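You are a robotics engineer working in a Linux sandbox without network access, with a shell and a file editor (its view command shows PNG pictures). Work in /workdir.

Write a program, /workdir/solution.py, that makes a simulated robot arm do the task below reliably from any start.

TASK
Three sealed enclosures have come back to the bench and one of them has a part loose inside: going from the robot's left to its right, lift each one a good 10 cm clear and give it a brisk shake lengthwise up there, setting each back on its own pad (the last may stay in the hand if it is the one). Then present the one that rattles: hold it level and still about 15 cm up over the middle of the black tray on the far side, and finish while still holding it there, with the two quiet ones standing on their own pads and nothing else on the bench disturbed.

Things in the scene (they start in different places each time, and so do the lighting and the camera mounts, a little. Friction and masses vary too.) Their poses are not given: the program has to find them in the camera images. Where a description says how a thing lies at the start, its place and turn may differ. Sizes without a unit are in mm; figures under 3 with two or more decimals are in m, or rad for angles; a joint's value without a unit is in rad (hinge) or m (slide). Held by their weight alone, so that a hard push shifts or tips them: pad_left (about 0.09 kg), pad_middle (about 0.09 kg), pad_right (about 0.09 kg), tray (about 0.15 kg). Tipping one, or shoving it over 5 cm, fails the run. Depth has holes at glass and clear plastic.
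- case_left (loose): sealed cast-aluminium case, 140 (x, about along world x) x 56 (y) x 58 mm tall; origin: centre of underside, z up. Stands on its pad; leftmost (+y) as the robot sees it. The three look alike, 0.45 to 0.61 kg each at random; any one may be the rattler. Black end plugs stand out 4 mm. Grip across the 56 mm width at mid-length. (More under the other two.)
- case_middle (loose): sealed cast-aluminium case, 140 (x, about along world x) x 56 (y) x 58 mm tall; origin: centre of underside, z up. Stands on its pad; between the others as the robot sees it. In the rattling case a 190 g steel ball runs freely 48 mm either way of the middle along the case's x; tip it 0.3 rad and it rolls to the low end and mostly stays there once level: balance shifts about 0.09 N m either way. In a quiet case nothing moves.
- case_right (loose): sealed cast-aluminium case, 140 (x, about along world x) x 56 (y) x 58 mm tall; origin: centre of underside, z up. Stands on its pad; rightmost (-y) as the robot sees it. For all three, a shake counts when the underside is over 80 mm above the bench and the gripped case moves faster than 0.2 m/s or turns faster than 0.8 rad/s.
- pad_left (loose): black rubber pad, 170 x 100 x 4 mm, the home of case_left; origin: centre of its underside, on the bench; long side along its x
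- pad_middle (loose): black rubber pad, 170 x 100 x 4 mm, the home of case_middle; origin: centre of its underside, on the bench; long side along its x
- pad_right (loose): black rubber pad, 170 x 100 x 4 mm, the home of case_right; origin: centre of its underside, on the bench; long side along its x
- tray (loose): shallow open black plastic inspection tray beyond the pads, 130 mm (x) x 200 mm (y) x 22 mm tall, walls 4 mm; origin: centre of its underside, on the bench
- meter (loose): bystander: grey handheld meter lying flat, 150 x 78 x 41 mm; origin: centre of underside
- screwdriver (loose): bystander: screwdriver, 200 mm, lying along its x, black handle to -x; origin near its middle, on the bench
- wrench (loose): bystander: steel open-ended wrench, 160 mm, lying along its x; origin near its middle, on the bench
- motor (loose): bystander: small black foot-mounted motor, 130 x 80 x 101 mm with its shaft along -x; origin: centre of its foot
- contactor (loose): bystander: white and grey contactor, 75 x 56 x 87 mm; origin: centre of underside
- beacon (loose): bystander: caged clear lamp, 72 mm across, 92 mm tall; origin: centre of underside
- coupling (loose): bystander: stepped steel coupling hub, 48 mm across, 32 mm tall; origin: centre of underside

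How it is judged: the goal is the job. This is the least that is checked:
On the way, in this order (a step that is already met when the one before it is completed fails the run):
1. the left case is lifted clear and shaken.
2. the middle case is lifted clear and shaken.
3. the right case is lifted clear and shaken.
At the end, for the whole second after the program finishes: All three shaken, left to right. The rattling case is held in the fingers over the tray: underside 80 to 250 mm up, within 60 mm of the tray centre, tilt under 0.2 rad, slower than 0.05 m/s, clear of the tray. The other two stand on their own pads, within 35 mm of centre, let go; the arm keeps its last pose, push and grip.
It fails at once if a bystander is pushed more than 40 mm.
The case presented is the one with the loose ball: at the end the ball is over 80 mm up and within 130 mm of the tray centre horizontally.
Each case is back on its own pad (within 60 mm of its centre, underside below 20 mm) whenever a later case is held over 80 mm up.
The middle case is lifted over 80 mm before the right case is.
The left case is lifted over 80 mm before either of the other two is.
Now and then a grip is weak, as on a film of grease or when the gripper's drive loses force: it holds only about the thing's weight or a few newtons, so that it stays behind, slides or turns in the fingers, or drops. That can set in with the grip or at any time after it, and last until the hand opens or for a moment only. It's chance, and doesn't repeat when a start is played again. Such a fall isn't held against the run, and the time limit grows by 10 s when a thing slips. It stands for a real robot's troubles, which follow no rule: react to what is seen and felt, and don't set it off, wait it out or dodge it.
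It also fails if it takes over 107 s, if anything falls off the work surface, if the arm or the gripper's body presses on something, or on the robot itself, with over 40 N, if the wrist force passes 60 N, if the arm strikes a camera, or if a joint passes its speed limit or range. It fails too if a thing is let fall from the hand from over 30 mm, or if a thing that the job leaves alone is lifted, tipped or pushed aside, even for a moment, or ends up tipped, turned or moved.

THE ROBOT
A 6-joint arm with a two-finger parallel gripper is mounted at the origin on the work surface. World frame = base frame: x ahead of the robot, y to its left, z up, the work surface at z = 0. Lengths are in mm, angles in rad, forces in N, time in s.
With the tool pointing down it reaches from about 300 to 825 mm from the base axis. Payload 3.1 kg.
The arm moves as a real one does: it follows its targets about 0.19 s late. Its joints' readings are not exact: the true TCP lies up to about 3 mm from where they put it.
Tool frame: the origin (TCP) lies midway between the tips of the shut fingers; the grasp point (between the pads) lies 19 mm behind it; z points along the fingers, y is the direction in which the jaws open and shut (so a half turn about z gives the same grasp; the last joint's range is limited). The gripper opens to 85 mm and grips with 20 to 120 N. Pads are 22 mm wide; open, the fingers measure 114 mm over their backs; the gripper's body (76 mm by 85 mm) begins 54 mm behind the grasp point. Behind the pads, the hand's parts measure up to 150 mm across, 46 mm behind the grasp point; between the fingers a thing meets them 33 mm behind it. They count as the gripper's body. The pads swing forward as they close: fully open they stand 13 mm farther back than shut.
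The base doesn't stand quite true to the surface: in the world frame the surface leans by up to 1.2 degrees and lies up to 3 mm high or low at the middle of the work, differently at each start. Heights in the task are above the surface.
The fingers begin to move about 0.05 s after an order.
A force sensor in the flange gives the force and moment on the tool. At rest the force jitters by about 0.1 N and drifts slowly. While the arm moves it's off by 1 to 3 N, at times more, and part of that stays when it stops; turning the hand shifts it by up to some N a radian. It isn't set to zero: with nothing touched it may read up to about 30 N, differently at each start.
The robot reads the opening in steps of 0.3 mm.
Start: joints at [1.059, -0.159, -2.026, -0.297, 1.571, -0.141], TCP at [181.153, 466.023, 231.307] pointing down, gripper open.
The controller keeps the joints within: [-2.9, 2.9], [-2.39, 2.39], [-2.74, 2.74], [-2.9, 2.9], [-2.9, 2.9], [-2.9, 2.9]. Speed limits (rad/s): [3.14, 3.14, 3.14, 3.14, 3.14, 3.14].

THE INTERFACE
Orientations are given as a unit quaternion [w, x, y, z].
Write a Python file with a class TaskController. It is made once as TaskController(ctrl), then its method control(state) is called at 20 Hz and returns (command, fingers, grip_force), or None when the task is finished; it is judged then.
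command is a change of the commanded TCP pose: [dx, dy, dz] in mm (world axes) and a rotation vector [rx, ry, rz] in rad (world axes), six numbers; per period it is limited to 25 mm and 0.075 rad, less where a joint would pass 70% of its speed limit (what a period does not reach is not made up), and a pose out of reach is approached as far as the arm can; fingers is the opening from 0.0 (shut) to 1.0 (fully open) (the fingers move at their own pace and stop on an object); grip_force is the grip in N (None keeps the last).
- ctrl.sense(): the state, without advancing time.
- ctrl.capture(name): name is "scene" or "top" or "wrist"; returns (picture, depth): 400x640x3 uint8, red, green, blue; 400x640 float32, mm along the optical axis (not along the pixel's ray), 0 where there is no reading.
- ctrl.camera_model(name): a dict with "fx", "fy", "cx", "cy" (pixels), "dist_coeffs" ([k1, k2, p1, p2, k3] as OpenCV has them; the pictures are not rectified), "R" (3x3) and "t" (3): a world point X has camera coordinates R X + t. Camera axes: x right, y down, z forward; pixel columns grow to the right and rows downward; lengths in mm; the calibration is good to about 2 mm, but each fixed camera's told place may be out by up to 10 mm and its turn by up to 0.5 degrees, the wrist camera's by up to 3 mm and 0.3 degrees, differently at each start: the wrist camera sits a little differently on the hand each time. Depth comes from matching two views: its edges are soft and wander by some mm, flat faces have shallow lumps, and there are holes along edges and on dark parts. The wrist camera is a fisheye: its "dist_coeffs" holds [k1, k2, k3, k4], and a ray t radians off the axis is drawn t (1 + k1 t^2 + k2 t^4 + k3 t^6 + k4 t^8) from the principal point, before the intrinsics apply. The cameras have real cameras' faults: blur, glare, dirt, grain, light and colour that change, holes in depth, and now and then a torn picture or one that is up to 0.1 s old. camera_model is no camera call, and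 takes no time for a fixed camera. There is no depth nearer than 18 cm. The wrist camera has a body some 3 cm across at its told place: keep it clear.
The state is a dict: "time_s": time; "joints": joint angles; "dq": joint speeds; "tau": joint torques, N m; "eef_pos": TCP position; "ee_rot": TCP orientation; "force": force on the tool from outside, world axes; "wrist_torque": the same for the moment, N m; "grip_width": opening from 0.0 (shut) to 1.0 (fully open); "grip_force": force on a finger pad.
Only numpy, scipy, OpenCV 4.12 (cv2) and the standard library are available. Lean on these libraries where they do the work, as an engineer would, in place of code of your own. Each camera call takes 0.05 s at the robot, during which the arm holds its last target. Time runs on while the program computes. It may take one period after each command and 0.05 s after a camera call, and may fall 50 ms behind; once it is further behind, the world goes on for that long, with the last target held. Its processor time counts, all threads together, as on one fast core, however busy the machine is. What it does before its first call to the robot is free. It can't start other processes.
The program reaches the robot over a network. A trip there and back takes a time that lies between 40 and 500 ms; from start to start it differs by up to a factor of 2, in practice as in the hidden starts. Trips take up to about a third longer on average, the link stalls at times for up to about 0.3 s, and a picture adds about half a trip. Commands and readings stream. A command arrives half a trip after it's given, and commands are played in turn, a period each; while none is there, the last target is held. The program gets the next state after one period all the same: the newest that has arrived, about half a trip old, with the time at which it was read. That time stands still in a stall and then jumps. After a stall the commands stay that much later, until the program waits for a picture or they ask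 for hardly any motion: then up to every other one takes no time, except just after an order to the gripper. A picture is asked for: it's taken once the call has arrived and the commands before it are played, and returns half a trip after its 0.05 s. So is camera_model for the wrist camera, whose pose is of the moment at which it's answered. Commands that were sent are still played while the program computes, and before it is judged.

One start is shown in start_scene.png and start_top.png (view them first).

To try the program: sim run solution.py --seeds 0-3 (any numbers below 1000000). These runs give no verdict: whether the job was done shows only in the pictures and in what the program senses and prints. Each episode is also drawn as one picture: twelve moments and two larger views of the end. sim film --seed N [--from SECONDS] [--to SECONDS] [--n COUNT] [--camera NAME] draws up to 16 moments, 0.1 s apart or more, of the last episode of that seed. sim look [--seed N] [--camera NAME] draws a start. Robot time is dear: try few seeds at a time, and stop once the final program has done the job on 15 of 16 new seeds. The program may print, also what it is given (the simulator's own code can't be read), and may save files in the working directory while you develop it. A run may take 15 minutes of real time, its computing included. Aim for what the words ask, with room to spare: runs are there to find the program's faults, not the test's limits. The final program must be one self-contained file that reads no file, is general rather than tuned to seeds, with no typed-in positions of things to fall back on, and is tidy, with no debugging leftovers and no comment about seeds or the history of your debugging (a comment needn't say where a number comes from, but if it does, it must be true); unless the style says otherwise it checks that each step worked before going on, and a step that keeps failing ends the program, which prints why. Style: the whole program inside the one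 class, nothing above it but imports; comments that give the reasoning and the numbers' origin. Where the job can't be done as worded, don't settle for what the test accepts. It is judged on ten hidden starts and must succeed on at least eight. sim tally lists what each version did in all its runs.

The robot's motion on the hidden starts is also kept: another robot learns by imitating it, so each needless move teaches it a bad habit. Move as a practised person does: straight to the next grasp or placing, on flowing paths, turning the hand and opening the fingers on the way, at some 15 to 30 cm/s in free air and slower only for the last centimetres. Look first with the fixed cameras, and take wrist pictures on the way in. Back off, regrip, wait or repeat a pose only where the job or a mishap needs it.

View /workdir/start_scene.png

View /workdir/start_top.png

```bash
cd /workdir; ls -la; sim --help; sim run --help; sim look --help; sim film --help; nproc; python3 -c "import cv2,scipy,numpy;print(cv2.__version__,scipy.__version__,numpy.__version__)"; python3 -c "import matplotlib"
```

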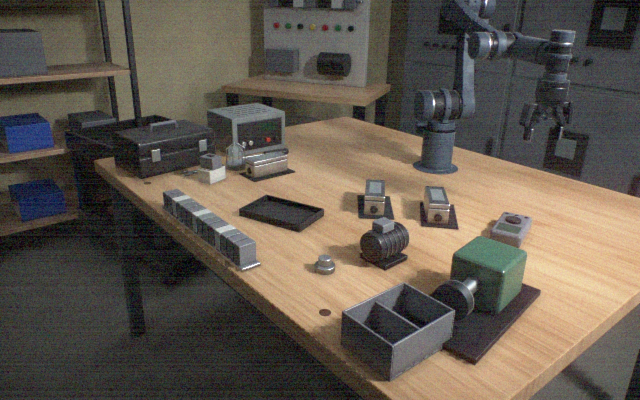

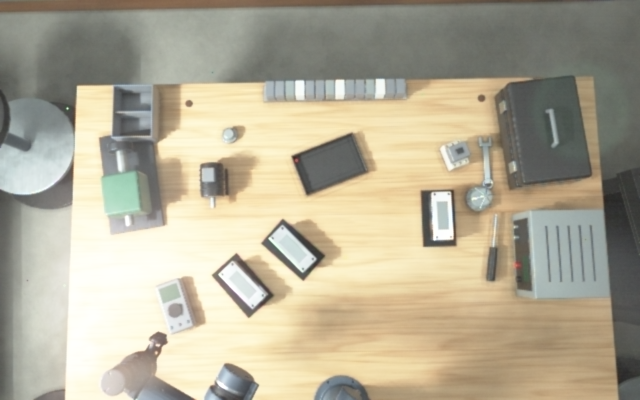

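```text
total 748
drwxr-xr-x  3 agent agent   4096 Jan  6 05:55 .
drwxr-xr-x 23 root  root    4096 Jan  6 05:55 ..
drwxr-xr-x  2 agent agent   4096 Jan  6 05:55 pics
-rw-r--r--  1 agent agent 491714 Jan  1  1970 start_scene.png
-rw-r--r--  1 agent agent 254883 Jan  1  1970 start_top.png
usage: sim [-h] {run,look,film,tally} ...

positional arguments:
  {run,look,film,tally}

options:
  -h, --help            show this help message and exit
usage: sim run [-h] [--seeds SEEDS] [--film] program

positional arguments:
  program

options:
  -h, --help     show this help message and exit
  --seeds SEEDS
  --film
usage: sim look [-h] [--seed SEED] [--camera CAMERA]

options:
  -h, --help       show this help message and exit
  --seed SEED
  --camera CAMERA
usage: sim film [-h] [--seed SEED] [--from START] [--to STOP] [--n N]
                [--camera CAMERA]

options:
  -h, --help       show this help message and exit
  --seed SEED
  --from START
  --to STOP
  --n N
  --camera CAMERA
4
4.12.0 1.16.1 2.3.5
Traceback (most recent call last):
  File "<string>", line 1, in <module>
    import matplotlib
ModuleNotFoundError: No module named 'matplotlib'
```

```bash
cd /workdir; for s in 1 2 3 4 5 6 7 8; do sim look --seed $s --camera top; done; sim look --seed 1 --camera wrist; sim look --seed 1; ls pics; sim tally
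```

```text
picture: /workdir/pics/look_1.png
picture: /workdir/pics/look_2.png
picture: /workdir/pics/look_3.png
picture: /workdir/pics/look_4.png
picture: /workdir/pics/look_5.png
picture: /workdir/pics/look_6.png
picture: /workdir/pics/look_7.png
picture: /workdir/pics/look_8.png
picture: /workdir/pics/look_9.png
picture: /workdir/pics/look_10.png
look_1.png
look_10.png
look_2.png
look_3.png
look_4.png
look_5.png
look_6.png
look_7.png
look_8.png
look_9.png
no runs yet
```

```bash
cd /workdir; python3 -c "
import cv2,numpy as np
I=[cv2.imread(f'pics/look_{i}.png') for i in range(1,11)]
print([i.shape for i in I])
cv2.imwrite('m.png',np.vstack([np.hstack(I[k:k+2]) for k in (0,2,4,6)]))
cv2.imwrite('m2.png',np.hstack(I[8:]))"
```

View /workdir/m.png

View /workdir/m2.png

```text
[(400, 640, 3), (400, 640, 3), (400, 640, 3), (400, 640, 3), (400, 640, 3), (400, 640, 3), (400, 640, 3), (400, 640, 3), (400, 640, 3), (400, 640, 3)]
```

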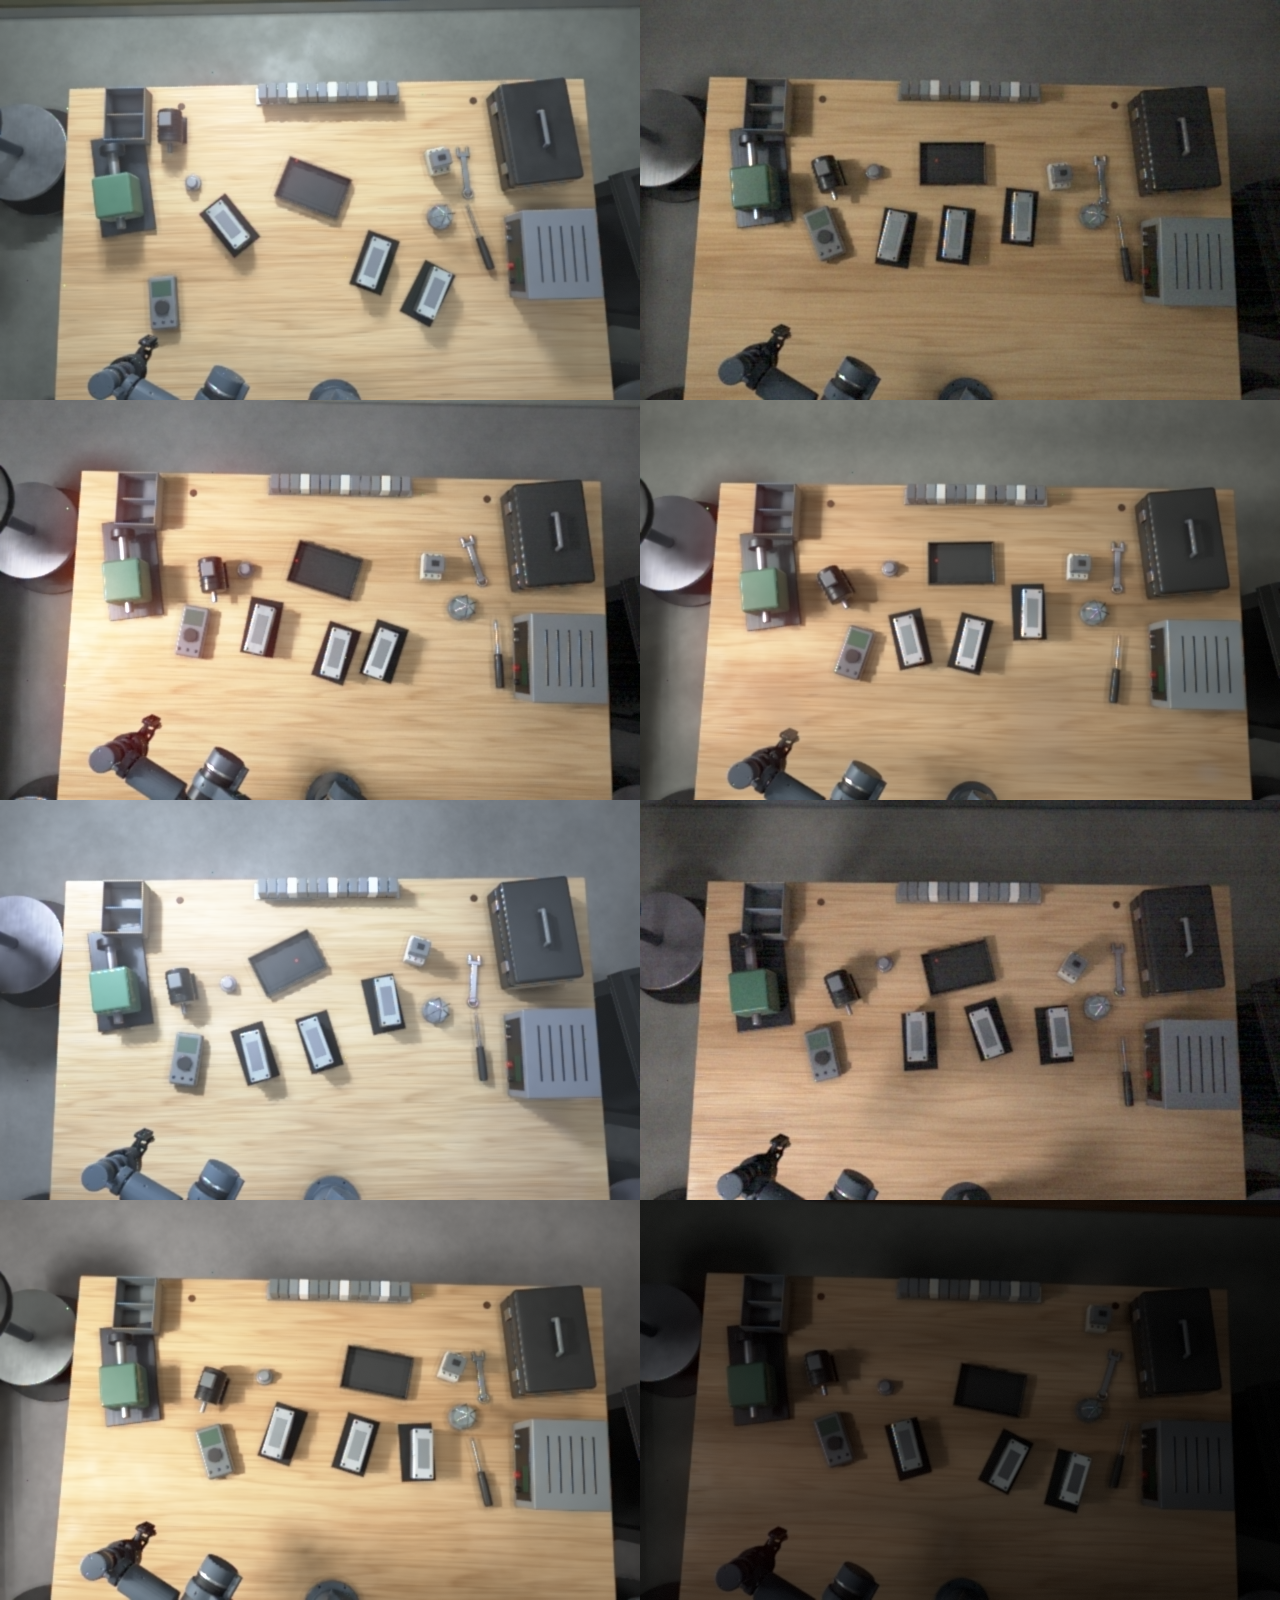

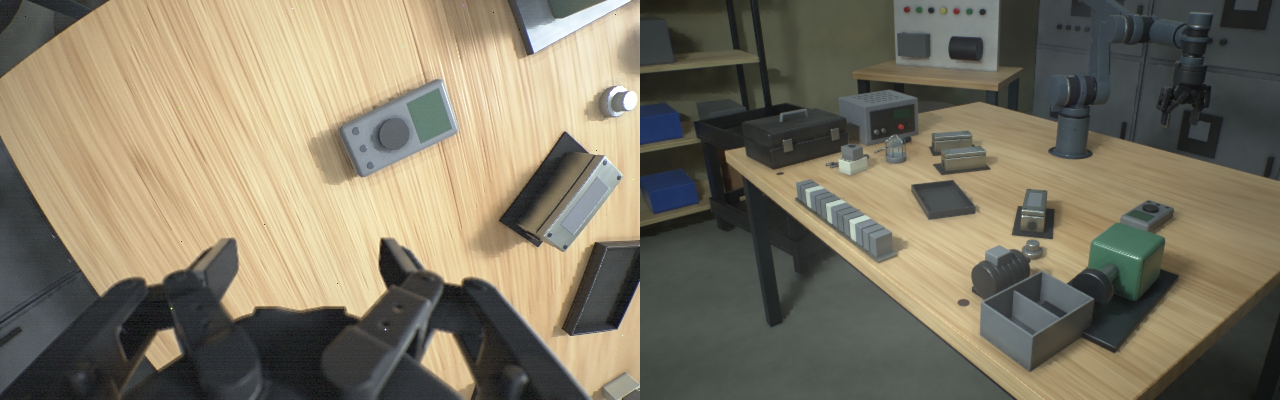

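```bash
cd /workdir; mkdir -p data; cat > probe.py <<'E'
import numpy as np, pickle, time, os
class TaskController:
    def __init__(s, c):
        s.c=c; d={}; d['s0']=c.sense()
        for k,n in enumerate(['top','scene','wrist','top','scene']):
            m=c.camera_model(n); d[n+str(k//3)]=(c.capture(n),m); print(n,c.sense()['time_s'])
        s.d=d
        n=len(os.listdir('/workdir/data'))
        pickle.dump(d,open('/workdir/data/p%d_%d.pk'%(time.time()*1000%1e9,os.getpid()),'wb'))
        print(d['s0']); print(d['top0'][1]); print(d['wrist0'][1])
    def control(s,st):
        return None
E
sim run probe.py --seeds 1-1; ls data
```

```text
seed 1: ran (2.4 s)
  peaks (forces smoothed over 0.04 s; joint_speed as a share of its limit): {'wrist_N': 0.07, 'joint_speed': 0.0}
  printed:
    top 0.15
    scene 0.35
    wrist 0.65
    top 0.85
    scene 1.05
    {'time_s': 0.0, 'joints': array([ 1.06360573, -0.15849094, -2.03290091, -0.28943695,  1.57432385,
           -0.14099918]), 'dq': array([ 0.00257117, -0.00090438, -0.00229858,  0.00021664,  0.00243753,
            0.00113337]), 'tau': array([-2.58319207e-01, -2.34045614e+01,  1.82436644e+01, -4.43210215e+00,
           -5.84570500e-03,  5.82086045e-03]), 'eef_pos': array([176.34676495, 463.7558832 , 226.07605149]), 'ee_rot': array([ 0.00157574,  0.82401847,  0.56651585, -0.00713242]), 'force': array([ 0.97774233, -6.97753416, -3.06859886]), 'wrist_torque': array([-0.07336133,  0.02915926, -0.08207496]), 'grip_force': 0.0, 'grip_width': 1.0014754098360654}
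    {'fx': 536.07, 'fy': 536.07, 'cx': 319.5, 'cy': 199.5, 'dist_coeffs': array([0., 0., 0., 0., 0.]), 'R': array([[-0.02030477, -0.99978307, -0.00464028],
           [-0.99271916,  0.02071203, -0.11865785],
           [ 0.11872821,  0.00219717, -0.99292436]]), 't': array([  56.11586199,  584.66039291, 1537.8443752 ])}
    {'fx': 237.05, 'fy': 237.6, 'cx': 319.5, 'cy': 199.5, 'dist_coeffs': array([0.3497, 0.0012, 0.    , 0.    ]), 'R': array([[ 0.93349059, -0.35855667, -0.00569437],
           [-0.34318361, -0.89784821,  0.27585067],
           [-0.10402078, -0.25554979, -0.96118363]]), 't': array([ -2.35057403, 442.27816506, 509.16622076])}
1 run
p215036418_1456.pk
```

```bash
cd /workdir; mv data/p* data/s1.pk; for s in 2 3 5 6 8 9 10 11 12; do sim run probe.py --seeds $s-$s | grep -E "seed|scene"|tr '\n' ' '; echo; mv data/p* data/s$s.pk; done
cat > v.py <<'E'
import pickle,cv2,numpy as np
def cloud(dep,m):
    v,u=np.mgrid[:400,:640]
    p=cv2.undistortPoints(np.stack([u,v],-1).reshape(-1,1,2).astype(float),np.array([[m['fx'],0,m['cx']],[0,m['fy'],m['cy']],[0,0,1]]),m['dist_coeffs']).reshape(400,640,2)
    P=np.dstack([p,np.ones((400,640))])*dep[...,None]
    return (P-m['t'])@m['R']
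rows=[]
for s in (1,3,8):
    d=pickle.load(open(f'data/s{s}.pk','rb'));r=[]
    for n in('top0','scene0'):
        (im,dep),m=d[n];P=cloud(dep,m)
        c=cv2.applyColorMap(np.clip((P[...,2]+20)*2.2,0,255).astype('u1'),cv2.COLORMAP_TURBO);c[dep==0]=0
        if n=='top0': c=cv2.resize(c[100:350,130:530],(640,400),interpolation=0)
        r.append(c); print(n,-m['R'].T@m['t'],m['dist_coeffs'])
    rows.append(np.hstack(r))
cv2.imwrite('m.png',np.vstack(rows))
E
python3 v.py
```

View /workdir/m.png

```text
seed 2: ran (2.93 s)     scene 0.5083     scene 1.55 
seed 3: ran (3.07 s)     scene 0.55     scene 1.6833 
seed 5: ran (3.11 s)     scene 0.5583     scene 1.7167 
seed 6: ran (3.27 s, 0.28 s of it while the program computed)     scene 0.525     scene 1.6083 
seed 8: ran (2.8 s, 0.05 s of it while the program computed)     scene 0.4583     scene 1.3833 
seed 9: ran (2.51 s, 0.12 s of it while the program computed)     scene 0.3417     scene 1.0417 
seed 10: ran (2.75 s)     scene 0.4583     scene 1.3833 
seed 11: ran (2.5 s, 0.11 s of it while the program computed)     scene 0.4583     scene 1.15 
seed 12: ran (3.12 s)     scene 0.5583     scene 1.725 
top0 [ 398.95747535   40.61527702 1596.59807699] [0. 0. 0. 0. 0.]
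scene0 [1453.05413845 1064.11032986  567.44335609] [0. 0. 0. 0. 0.]
top0 [ 369.16651009   28.4684547  1596.18221012] [0. 0. 0. 0. 0.]
scene0 [1444.90931175 1077.27395637  627.79194041] [0. 0. 0. 0. 0.]
top0 [ 416.9314128    46.75863805 1594.0676466 ] [0. 0. 0. 0. 0.]
scene0 [1476.9068524  1087.86136891  573.98780728] [0. 0. 0. 0. 0.]
```

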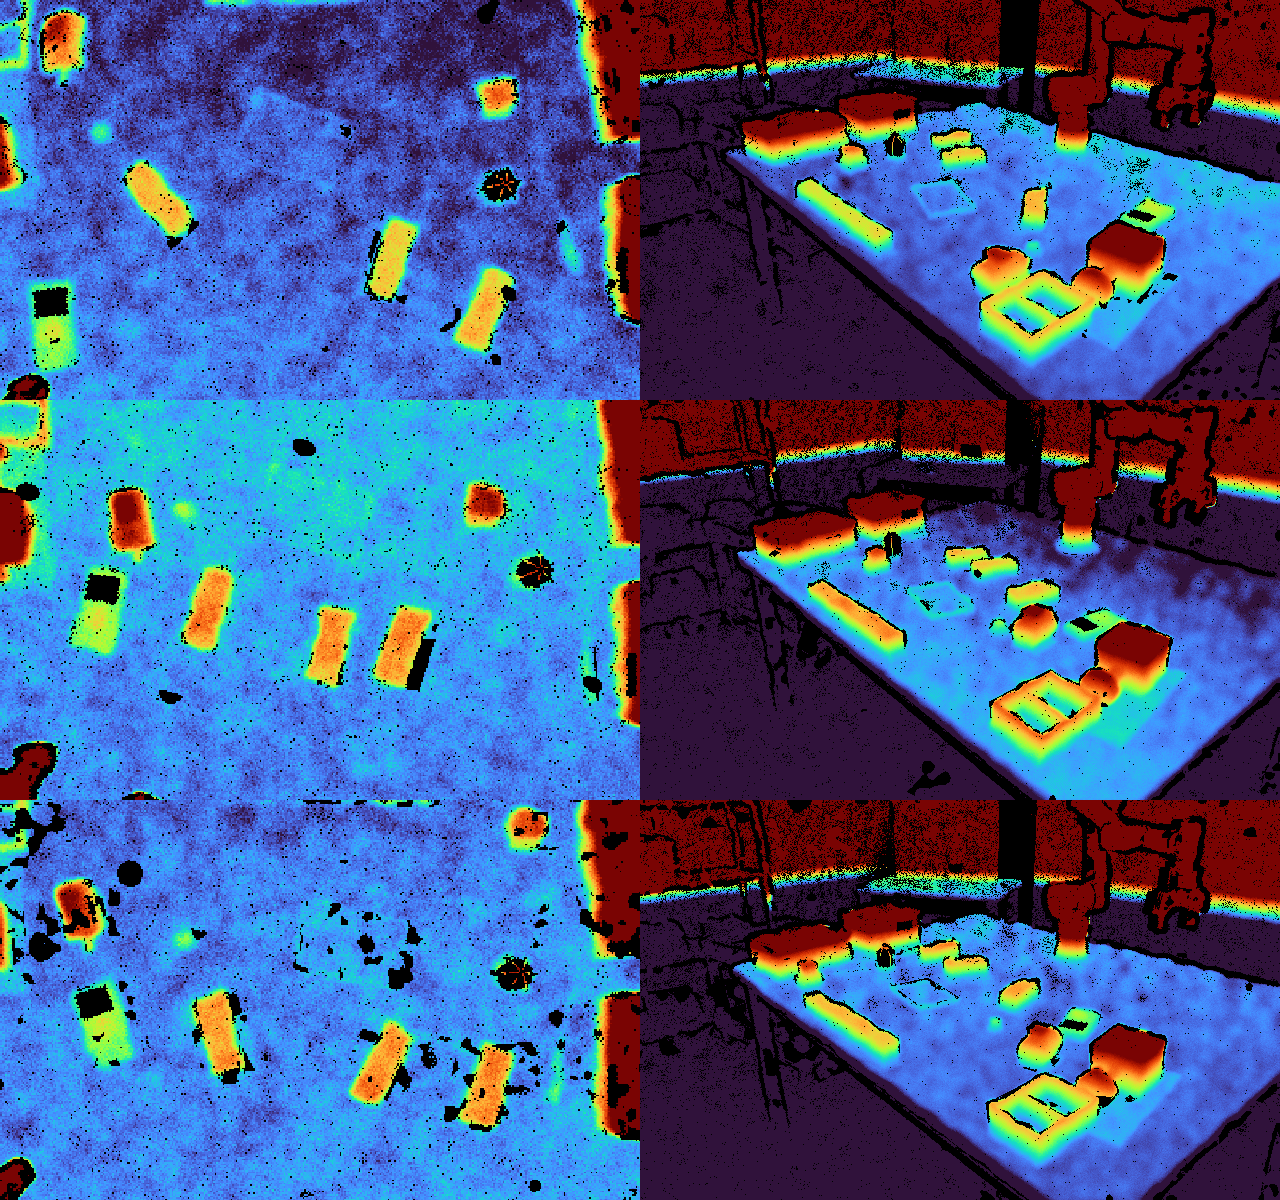

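```bash
cd /workdir; cat > solution.py <<'E'
import cv2
import numpy as np
from scipy.interpolate import BSpline
from scipy.optimize import minimize
from scipy.spatial.transform import Rotation


class TaskController:
    DT = 0.05
    CASE = np.array([140.0, 56.0])
    CASE_HEIGHT = 58.0
    PAD_HEIGHT = 4.0
    TRAY = np.array([130.0, 200.0])
    TRAY_HEIGHT = 22.0
    REACH = (300.0, 825.0)
    GRIP_DEPTH = 41.0
    LOOK_HEIGHT = 80.0

    def __init__(self, ctrl):
        self.ctrl = ctrl
        self.rays = {}

    # ---- cameras
    @staticmethod
    def intrinsics(model):
        return np.array([[model["fx"], 0, model["cx"]], [0, model["fy"], model["cy"]], [0, 0, 1.0]])

    def make_view(self, name, image, depth, model):
        K, D = self.intrinsics(model), np.asarray(model["dist_coeffs"], float)
        if name not in self.rays:
            v, u = np.mgrid[:depth.shape[0]:2, :depth.shape[1]:2]
            pixels = np.dstack([u, v]).reshape(-1, 1, 2).astype(float)
            undistort = cv2.fisheye.undistortPoints if name == "wrist" else cv2.undistortPoints
            rays = undistort(pixels, K, D).reshape(*u.shape, 2)
            self.rays[name] = np.dstack([rays, np.ones(u.shape)])
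        depth = depth[::2, ::2]
        cloud = (self.rays[name] * np.where(depth > 0, depth, np.nan)[..., None] - model["t"]) @ model["R"]
        return dict(name=name, image=image, cloud=cloud.astype(np.float32), K=K, D=D, R=model["R"], t=model["t"])

    @staticmethod
    def project(view, points):
        local = points @ view["R"].T + view["t"]
        flat = local.reshape(-1, 1, 3).copy()
        flat[..., 2] = np.maximum(flat[..., 2], 1.0)
        if view["name"] == "wrist":
            pixels = cv2.fisheye.distortPoints(flat[..., :2] / flat[..., 2:], view["K"], view["D"])
        else:
            pixels = cv2.projectPoints(flat, np.zeros(3), np.zeros(3), view["K"], view["D"])[0]
        return pixels.reshape(*points.shape[:-1], 2).astype(np.float32)

    @staticmethod
    def fit_plane(points, bands):
        A = np.c_[points[:, :2], np.ones(len(points))].astype(float)
        plane = np.array([0.0, 0.0, np.median(points[:, 2])])
        for band in bands:
            near = np.abs(points[:, 2] - A @ plane) < band
            plane = np.linalg.lstsq(A[near], points[near, 2], rcond=None)[0]
        return plane

    @staticmethod
    def level(plane, xy):
        return xy[..., 0] * plane[0] + xy[..., 1] * plane[1] + plane[2]

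    def bench_plane(self, view):
        points = view["cloud"][::2, ::2].reshape(-1, 3)
        points = points[(np.abs(points[:, 2]) < 40) & (np.hypot(points[:, 0], points[:, 1]) < self.REACH[1])]
        return self.fit_plane(points, (25, 12, 8, 6))

    def plan_view(self, view, plane, height, centre, half, cell):
        xs, ys = (c + np.arange(-h, h + cell / 2, cell) for c, h in zip(centre, half))
        xy = np.dstack(np.meshgrid(xs, ys))
        pixels = self.project(view, np.dstack([xy, self.level(plane, xy) + height]))
        heights = (view["cloud"][..., 2] - self.level(plane, view["cloud"])).astype(np.float32)
        heights = cv2.remap(heights, pixels / 2, None, cv2.INTER_NEAREST, borderValue=np.nan)
        return xy, heights, cv2.remap(view["image"], pixels, None, cv2.INTER_LINEAR)

    @staticmethod
    def match_rectangle(inner, outer, size, rim, cell, yaws):
        n = int((np.hypot(*(size + 2 * rim)) / 2) / cell) + 1
        x, y = np.meshgrid(*[np.arange(-n, n + 1) * cell] * 2)
        best = np.full(inner.shape, -np.inf, np.float32)
        best_yaw = np.zeros(inner.shape)
        for yaw in yaws:
            c, s = np.cos(yaw), np.sin(yaw)
            edge = np.maximum(np.abs(c * x + s * y) - size[0] / 2, np.abs(c * y - s * x) - size[1] / 2)
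            body = np.clip(0.5 - edge / cell, 0, 1)
            ring = np.clip(0.5 - (edge - rim) / cell, 0, 1) - body
            score = (cv2.filter2D(inner, -1, body / body.sum(), borderType=cv2.BORDER_CONSTANT)
                     + cv2.filter2D(outer, -1, ring / ring.sum(), borderType=cv2.BORDER_CONSTANT)) / 2
            best_yaw[score > best] = yaw
            best = np.maximum(best, score)
        return best, best_yaw

    def survey(self, view):
        bench = self.bench_plane(view)
        cell, area = 5.0, ((520.0, 0.0), (400.0, 700.0))
        yaws = np.radians(np.arange(-60, 61, 5))
        top = self.PAD_HEIGHT + self.CASE_HEIGHT
        xy, heights, _ = self.plan_view(view, bench, top, *area, cell)
        inner = np.nan_to_num(np.clip(2 - np.abs(heights - top) / 7, -1, 1))
        outer = np.nan_to_num(np.clip((top - 15 - heights) / 10, -1, 1))
        score, yaw = self.match_rectangle(inner, outer, self.CASE + 4, 20, cell, yaws)
        score[np.linalg.norm(xy, axis=2) > self.REACH[1]] = -1
        cases = []
        for _ in range(5):
            at = np.unravel_index(score.argmax(), score.shape)
            cases.append((xy[at], yaw[at], score[at]))
            score[np.linalg.norm(xy - xy[at], axis=2) < 80] = -1
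        xy, heights, image = self.plan_view(view, bench, self.TRAY_HEIGHT / 2, *area, cell)
        red = image[..., 0]
        wood = cv2.medianBlur(cv2.dilate(red, np.ones((9, 9))), 81).astype(np.float32)
        dark = np.clip((0.65 - red / (wood + 1)) / 0.12, -1, 1).astype(np.float32)
        inner = np.where(np.abs(heights) > 35, np.float32(-1), dark)
        score, yaw = self.match_rectangle(inner, -dark, self.TRAY, 15, cell, yaws)
        trays=[]
        for _ in range(2):
            at = np.unravel_index(score.argmax(), score.shape)
            trays.append((xy[at], yaw[at], score[at]))
            score[np.linalg.norm(xy - xy[at], axis=2) < 120] = -1
        self.dbg=(image,dark)
        return bench,cases,trays
E
cat > t1.py <<'E'
import pickle,time,numpy as np,cv2
from solution import *
np.set_printoptions(precision=3,suppress=True)
ims=[]
for s in (1,2,3,5,6,8,9,10,11,12):
    d=pickle.load(open(f'data/s{s}.pk','rb'));T=TaskController(None)
    for k in ('top0','top1'):
        (im,dep),m=d[k];t=time.process_time()
        b,c,tr=T.survey(T.make_view('top',im,dep,m))
        print(s,'%.2f'%(time.process_time()-t),b,[(*x[0].astype(int).tolist(),round(np.degrees(x[1])),round(float(x[2]),2)) for x in c+tr])
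    (im,dep),m=d['wrist0'];print('   wrist plane',T.bench_plane(T.make_view('wrist',im,dep,m)))
    ims.append(np.vstack([T.dbg[0][...,::-1],np.dstack([(T.dbg[1]*127+128).astype('u1')]*3)]))
cv2.imwrite('m.png',np.hstack(ims))
E
python3 t1.py
```

View /workdir/m.png

```text
1 1.96 [-0.02   0.006  1.812] [(310, -275, -25, 0.73), (520, 310, 40, 0.73), (400, -105, -25, 0.64), (385, -305, -20, 0.23), (580, 365, 40, 0.23), (630, 65, -20, 0.58), (505, 310, -50, 0.38)]
1 1.45 [-0.019  0.006  1.659] [(310, -270, -25, 0.8), (520, 310, 40, 0.76), (400, -105, -25, 0.63), (760, 130, 55, 0.31), (685, 365, 60, 0.27), (625, 60, -20, 0.59), (390, -115, 60, 0.39)]
   wrist plane [-0.016  0.004  9.577]
2 1.62 [ 0.007  0.015 -0.49 ] [(550, -150, -5, 0.78), (495, 40, -5, 0.73), (490, 220, -15, 0.67), (665, 410, 10, 0.34), (470, -150, 0, 0.24), (715, 50, 0, 0.72), (480, 395, -50, 0.45)]
2 1.46 [ 0.009  0.015 -0.899] [(550, -155, -5, 0.7), (495, 35, 0, 0.68), (490, 220, -15, 0.66), (470, -155, 5, 0.28), (680, -260, 60, 0.25), (715, 50, 0, 0.73), (480, 395, -50, 0.41)]
   wrist plane [ 0.008  0.018 -4.937]
3 1.38 [ 0.021 -0.    -5.624] [(480, 215, -15, 0.7), (415, -130, -20, 0.65), (415, -5, -10, 0.65), (650, 365, 10, 0.26), (675, -290, 60, 0.22), (670, 35, -15, 0.72), (860, 570, -5, 0.31)]
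3 1.28 [ 0.021  0.    -5.259] [(480, 215, -15, 0.72), (415, -10, -15, 0.68), (420, -130, -25, 0.62), (650, 365, 10, 0.26), (400, 230, -10, 0.23), (670, 35, -15, 0.72), (860, 570, -5, 0.31)]
   wrist plane [  0.019   0.011 -12.999]
5 1.26 [ -0.      0.018 -10.572] [(425, 210, 15, 0.78), (460, 40, 20, 0.74), (575, -165, 10, 0.73), (630, 430, 15, 0.32), (355, 170, 40, 0.23), (705, 120, 25, 0.63), (395, 410, 60, 0.41)]
5 1.25 [ -0.001   0.018 -10.384] [(575, -165, 10, 0.78), (425, 210, 15, 0.77), (460, 40, 20, 0.77), (625, 430, 15, 0.27), (385, 10, 20, 0.26), (705, 120, 25, 0.63), (395, 410, 60, 0.41)]
   wrist plane [ 0.002  0.022 -4.101]
6 1.30 [-0.011  0.     7.352] [(490, 140, 0, 0.71), (510, -270, 5, 0.68), (505, -55, 20, 0.61), (570, 160, 20, 0.26), (620, 365, 25, 0.25), (700, 25, 15, 0.67), (435, 400, -60, 0.52)]
6 1.26 [-0.01  -0.     7.273] [(505, -270, 5, 0.69), (490, 140, -5, 0.68), (505, -55, 20, 0.63), (410, 150, -10, 0.25), (585, -255, 15, 0.21), (700, 25, 15, 0.67), (435, 400, -60, 0.5)]
   wrist plane [-0.014  0.008 14.541]
8 1.23 [-0.004 -0.004  2.873] [(405, -130, -25, 0.7), (450, 155, 20, 0.67), (370, -320, -15, 0.66), (525, 185, 20, 0.25), (375, 125, 30, 0.23), (625, -75, -10, 0.61), (465, 360, -60, 0.5)]
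8 1.18 [-0.005 -0.004  3.175] [(375, -320, -15, 0.75), (410, -135, -25, 0.66), (455, 165, 15, 0.62), (655, 415, 20, 0.31), (340, -95, -30, 0.24), (625, -75, -10, 0.61), (465, 355, -60, 0.49)]
   wrist plane [-0.003  0.002  2.637]
9 1.57 [-0.01  -0.008 13.983] [(445, 20, -5, 0.78), (485, -165, 15, 0.75), (485, 205, 15, 0.73), (655, 390, 5, 0.25), (525, 10, -5, 0.25), (665, -55, 10, 0.86), (485, -175, -60, 0.29)]
9 1.31 [-0.011 -0.008 14.257] [(480, 205, 20, 0.74), (485, -165, 15, 0.74), (445, 15, -5, 0.7), (655, 390, 10, 0.26), (405, 175, 20, 0.24), (665, -55, 10, 0.85), (485, -175, -60, 0.29)]
   wrist plane [-0.009  0.     7.089]
10 1.36 [-0.014  0.014 20.936] [(495, -165, 15, 0.69), (565, 180, -10, 0.67), (535, 30, -5, 0.57), (605, 425, 30, 0.24), (570, -135, 25, 0.21), (700, -110, -5, 0.85), (860, 580, -5, 0.33)]
10 1.32 [-0.013  0.014 20.423] [(560, 185, -5, 0.68), (500, -160, 10, 0.65), (525, 35, 5, 0.53), (605, 425, 30, 0.26), (420, -170, 0, 0.21), (700, -110, -5, 0.83), (860, 580, -5, 0.35)]
   wrist plane [-0.014  0.013  7.403]
11 1.50 [ 0.007 -0.007 -3.534] [(480, -140, 10, 0.58), (465, 60, 10, 0.55), (370, 255, -15, 0.41), (445, 225, -25, 0.29), (545, 70, 5, 0.29), (665, -20, 25, 0.42), (460, -140, -60, 0.19)]
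11 1.28 [ 0.007 -0.007 -3.795] [(365, 255, -10, 0.67), (455, 60, 15, 0.56), (480, -145, 5, 0.54), (730, 235, -25, 0.32), (535, 85, 20, 0.28), (660, -20, 25, 0.8), (385, 225, -60, 0.26)]
   wrist plane [ 0.014 -0.004 -9.506]
12 1.39 [  0.018  -0.006 -12.395] [(535, -240, -5, 0.73), (380, 255, -5, 0.72), (440, 55, 10, 0.67), (455, -230, -10, 0.24), (715, -325, -10, 0.24), (695, 185, 30, 0.69), (495, 585, 10, 0.3)]
12 1.29 [  0.018  -0.005 -12.133] [(530, -240, -10, 0.71), (380, 250, -10, 0.68), (445, 60, 10, 0.64), (700, -340, -50, 0.24), (665, 405, -5, 0.21), (695, 185, 30, 0.73), (445, 65, -60, 0.28)]
   wrist plane [ 0.013 -0.004 -4.523]
```

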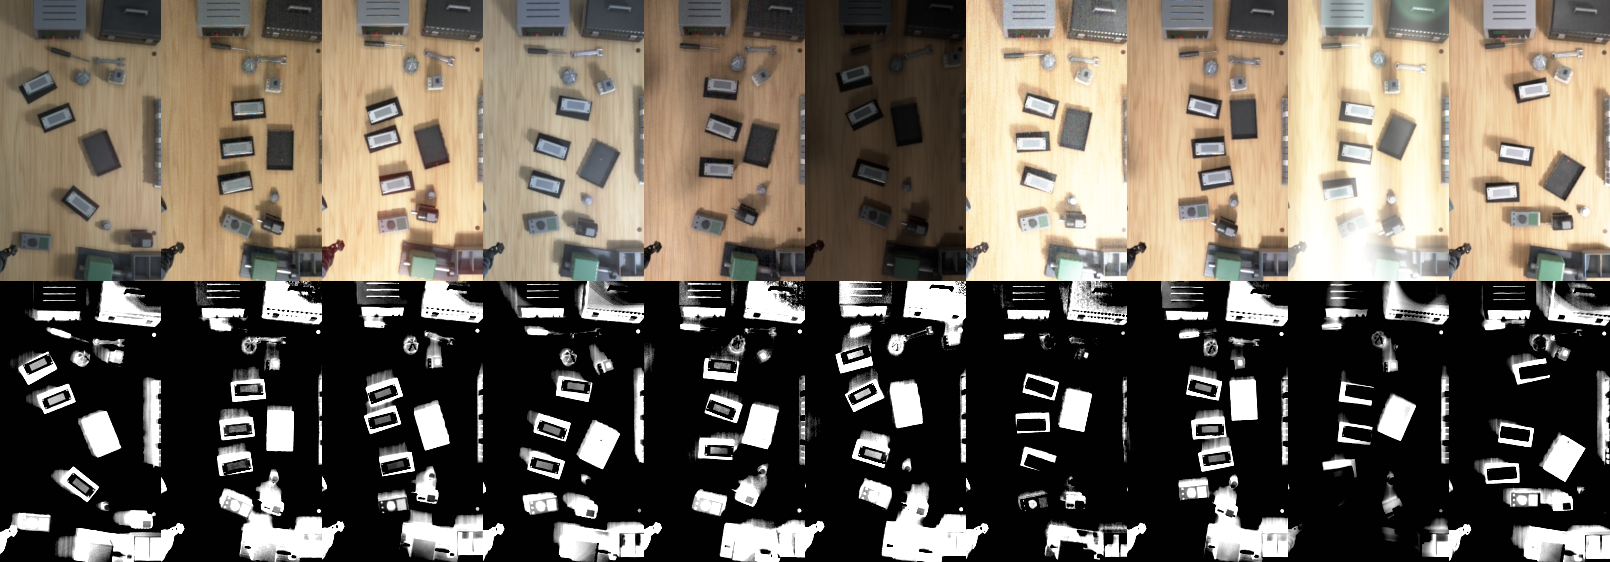

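```bash
cd /workdir; python3 - <<'E'
s=open('solution.py').read()
a=s.index("    @staticmethod\n    def project"); b=s.index("    @staticmethod\n    def fit_plane")
s=s[:a]+'''    @staticmethod
    def project(view, points):
        local = points @ view["R"].T + view["t"]
        ray = local[..., :2] / np.maximum(local[..., 2:], 1.0)
        K, D = view["K"], view["D"]
        if view["name"] == "wrist":
            pixels = cv2.fisheye.distortPoints(ray.reshape(-1, 1, 2), K, D).reshape(ray.shape)
        else:
            r2 = np.sum(ray ** 2, axis=-1, keepdims=True)
            pixels = ray * (1 + r2 * (D[0] + r2 * (D[1] + r2 * D[4]))) * np.diag(K)[:2] + K[:2, 2]
        return pixels.astype(np.float32)

'''+s[b:]
s=s.replace('''            score = (cv2.filter2D(inner, -1, body / body.sum(), borderType=cv2.BORDER_CONSTANT)
                     + cv2.filter2D(outer, -1, ring / ring.sum(), borderType=cv2.BORDER_CONSTANT)) / 2
''','''            inside = cv2.filter2D(inner, -1, body / body.sum(), borderType=cv2.BORDER_CONSTANT)
            around = cv2.filter2D(outer, -1, ring / ring.sum(), borderType=cv2.BORDER_CONSTANT)
            score = np.sqrt(np.maximum(inside, 0) * np.maximum(around, 0))
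''').replace("self.rays = {}","self.rays = {}\n        cv2.setNumThreads(1)").replace("np.arange(-60, 61, 5)","np.arange(-60, 61, 10)").replace("cell, area = 5.0, ((520.0, 0.0), (400.0, 700.0))","cell, area = 6.0, ((520.0, 0.0), (360.0, 600.0))").replace("2 - np.abs(heights - top) / 7","2.5 - np.abs(heights - top) / 6").replace("81)","61)")
open('solution.py','w').write(s)
E
sed -i "s/('top0','top1')/('top0','scene0')/; s/make_view('top'/make_view(k[:-1]/; /wrist/d" t1.py; python3 t1.py; OMP_NUM_THREADS=1 OPENBLAS_NUM_THREADS=1 python3 -m cProfile -s tottime t1.py | sed -n 21,40p
```

```text
1 0.38 [-0.02   0.006  1.812] [(310, -276, -30, 0.74), (520, 312, 40, 0.66), (400, -108, -20, 0.64), (160, -600, -60, 0.0), (244, -600, -60, 0.0), (646, 96, 60, 0.48), (580, -6, -60, 0.29)]
1 0.37 [-0.016  0.002  4.999] [(556, 312, 40, 0.72), (442, -102, -40, 0.46), (304, -276, 60, 0.45), (712, -330, 60, 0.44), (382, -258, -30, 0.32), (670, 102, 60, 0.46), (598, 6, 60, 0.44)]
2 0.36 [ 0.007  0.015 -0.49 ] [(556, -156, -10, 0.77), (490, 216, -20, 0.66), (496, 36, 0, 0.66), (160, -600, -60, 0.0), (244, -600, -60, 0.0), (712, 48, 0, 0.65), (508, 426, -40, 0.28)]
2 0.36 [  0.005   0.022 -16.178] [(502, 60, 0, 0.53), (490, 240, -10, 0.52), (556, -126, -20, 0.48), (664, -264, 60, 0.33), (658, 438, 0, 0.25), (718, 0, -60, 0.45), (700, 120, -60, 0.43)]
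3 0.36 [ 0.021 -0.    -5.624] [(424, -132, -20, 0.69), (478, 216, -10, 0.69), (418, -6, -10, 0.63), (160, -600, -60, 0.0), (244, -600, -60, 0.0), (670, 36, -20, 0.63), (628, 540, -60, 0.25)]
3 0.40 [  0.024   0.002 -15.203] [(508, 240, 0, 0.56), (442, -102, -30, 0.53), (442, 24, -30, 0.52), (688, -270, 60, 0.46), (664, 396, -20, 0.35), (700, 96, 60, 0.47), (658, -18, 60, 0.43)]
5 0.37 [ -0.      0.018 -10.572] [(424, 210, 10, 0.75), (574, -168, 10, 0.67), (460, 42, 20, 0.67), (160, -600, -60, 0.0), (244, -600, -60, 0.0), (700, 72, -60, 0.52), (688, 192, -40, 0.27)]
5 0.37 [-0.002  0.012  9.714] [(448, 216, 20, 0.62), (604, -150, 10, 0.52), (496, 54, 20, 0.52), (736, -276, 60, 0.43), (424, 18, 40, 0.39), (688, 156, -60, 0.58), (592, -156, -60, 0.37)]
6 0.40 [-0.011  0.     7.352] [(490, 138, 10, 0.7), (508, -270, 10, 0.67), (508, -60, 20, 0.61), (160, -600, -60, 0.0), (244, -600, -60, 0.0), (700, 24, 10, 0.54), (436, 402, -60, 0.27)]
6 0.37 [-0.01   0.005  5.756] [(514, 156, 10, 0.62), (538, -36, 30, 0.59), (712, -318, 60, 0.47), (532, -240, -20, 0.46), (646, 390, 0, 0.29), (700, 84, -60, 0.48), (394, -510, 50, 0.39)]
8 0.42 [-0.004 -0.004  2.873] [(454, 162, 20, 0.7), (406, -132, -20, 0.68), (370, -318, -10, 0.67), (160, -600, -60, 0.0), (244, -600, -60, 0.0), (628, -72, -10, 0.48), (664, 408, 10, 0.32)]
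8 0.43 [-0.003 -0.007  0.074] [(484, 180, 20, 0.66), (430, -102, -30, 0.47), (412, -282, -40, 0.38), (682, 450, 0, 0.36), (334, -306, 60, 0.35), (652, -18, 60, 0.47), (676, -558, -30, 0.4)]
9 0.42 [-0.01  -0.008 13.983] [(442, 18, -10, 0.78), (484, -162, 10, 0.74), (484, 204, 20, 0.7), (160, -600, -60, 0.0), (244, -600, -60, 0.0), (664, -60, 10, 0.84), (568, 600, 20, 0.18)]
9 0.38 [-0.01  -0.002 -1.523] [(496, 222, 20, 0.62), (484, -144, 30, 0.61), (682, -324, 60, 0.56), (454, 36, -10, 0.52), (652, 420, 0, 0.41), (652, 6, -60, 0.36), (676, -114, -60, 0.31)]
10 0.37 [-0.014  0.014 20.936] [(496, -162, 10, 0.69), (568, 180, -10, 0.67), (526, 36, 10, 0.56), (160, -600, -60, 0.0), (244, -600, -60, 0.0), (700, -108, 0, 0.82), (622, 552, -60, 0.23)]
10 0.38 [-0.008  0.013  2.813] [(520, -132, 20, 0.58), (580, 204, -10, 0.56), (544, 72, 10, 0.51), (676, -276, 60, 0.48), (622, 462, 0, 0.3), (724, -48, 60, 0.43), (706, -168, -30, 0.38)]
11 0.37 [ 0.007 -0.007 -3.534] [(478, -138, 10, 0.53), (484, 66, 10, 0.48), (370, 258, -10, 0.31), (712, 354, -50, 0.09), (682, -228, -10, 0.01), (160, -600, -60, 0.0), (280, -600, -60, 0.0)]
11 0.36 [ 0.004 -0.009 -4.179] [(478, 60, 20, 0.59), (400, 258, -10, 0.53), (508, -132, 10, 0.49), (658, 438, -10, 0.43), (646, -276, 60, 0.34), (700, -66, -60, 0.57), (376, -528, 50, 0.48)]
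12 0.37 [  0.018  -0.006 -12.395] [(442, 54, 10, 0.7), (376, 258, -10, 0.68), (532, -240, 0, 0.68), (160, -600, -60, 0.0), (244, -600, -60, 0.0), (694, 186, 30, 0.61), (490, 600, 20, 0.24)]
12 0.38 [  0.019  -0.014 -12.83 ] [(406, 264, 0, 0.6), (556, -216, -10, 0.51), (466, 72, 10, 0.5), (694, 420, -20, 0.4), (682, -330, 60, 0.39), (706, 138, -60, 0.57), (442, 330, -20, 0.38)]
         609447 function calls (592453 primitive calls) in 8.304 seconds

   Ordered by: internal time

   ncalls  tottime  percall  cumtime  percall filename:lineno(function)
     1040    7.125    0.007    7.125    0.007 {filter2D}
       40    0.089    0.002    7.248    0.181 solution.py:79(match_rectangle)
     1320    0.083    0.000    0.083    0.000 {method 'reduce' of 'numpy.ufunc' objects}
       20    0.076    0.004    0.076    0.004 {undistortPoints}
    95/92    0.051    0.001    0.055    0.001 {built-in method _imp.create_dynamic}
      511    0.048    0.000    0.048    0.000 {built-in method marshal.loads}
       40    0.047    0.001    0.064    0.002 solution.py:41(project)
       20    0.039    0.002    0.158    0.008 solution.py:29(make_view)
       10    0.037    0.004    0.037    0.004 {built-in method _pickle.load}
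      130    0.035    0.000    0.036    0.000 _shape_base_impl.py:676(dstack)
       20    0.032    0.002    7.516    0.376 solution.py:97(survey)
    95/75    0.017    0.000    0.062    0.001 {built-in method _imp.exec_dynamic}
     1013    0.016    0.000    0.016    0.000 {method 'read' of '_io.BufferedReader' objects}
       80    0.014    0.000    0.014    0.000 {remap}
       80    0.014    0.000    0.014    0.000 solution.py:62(level)
```

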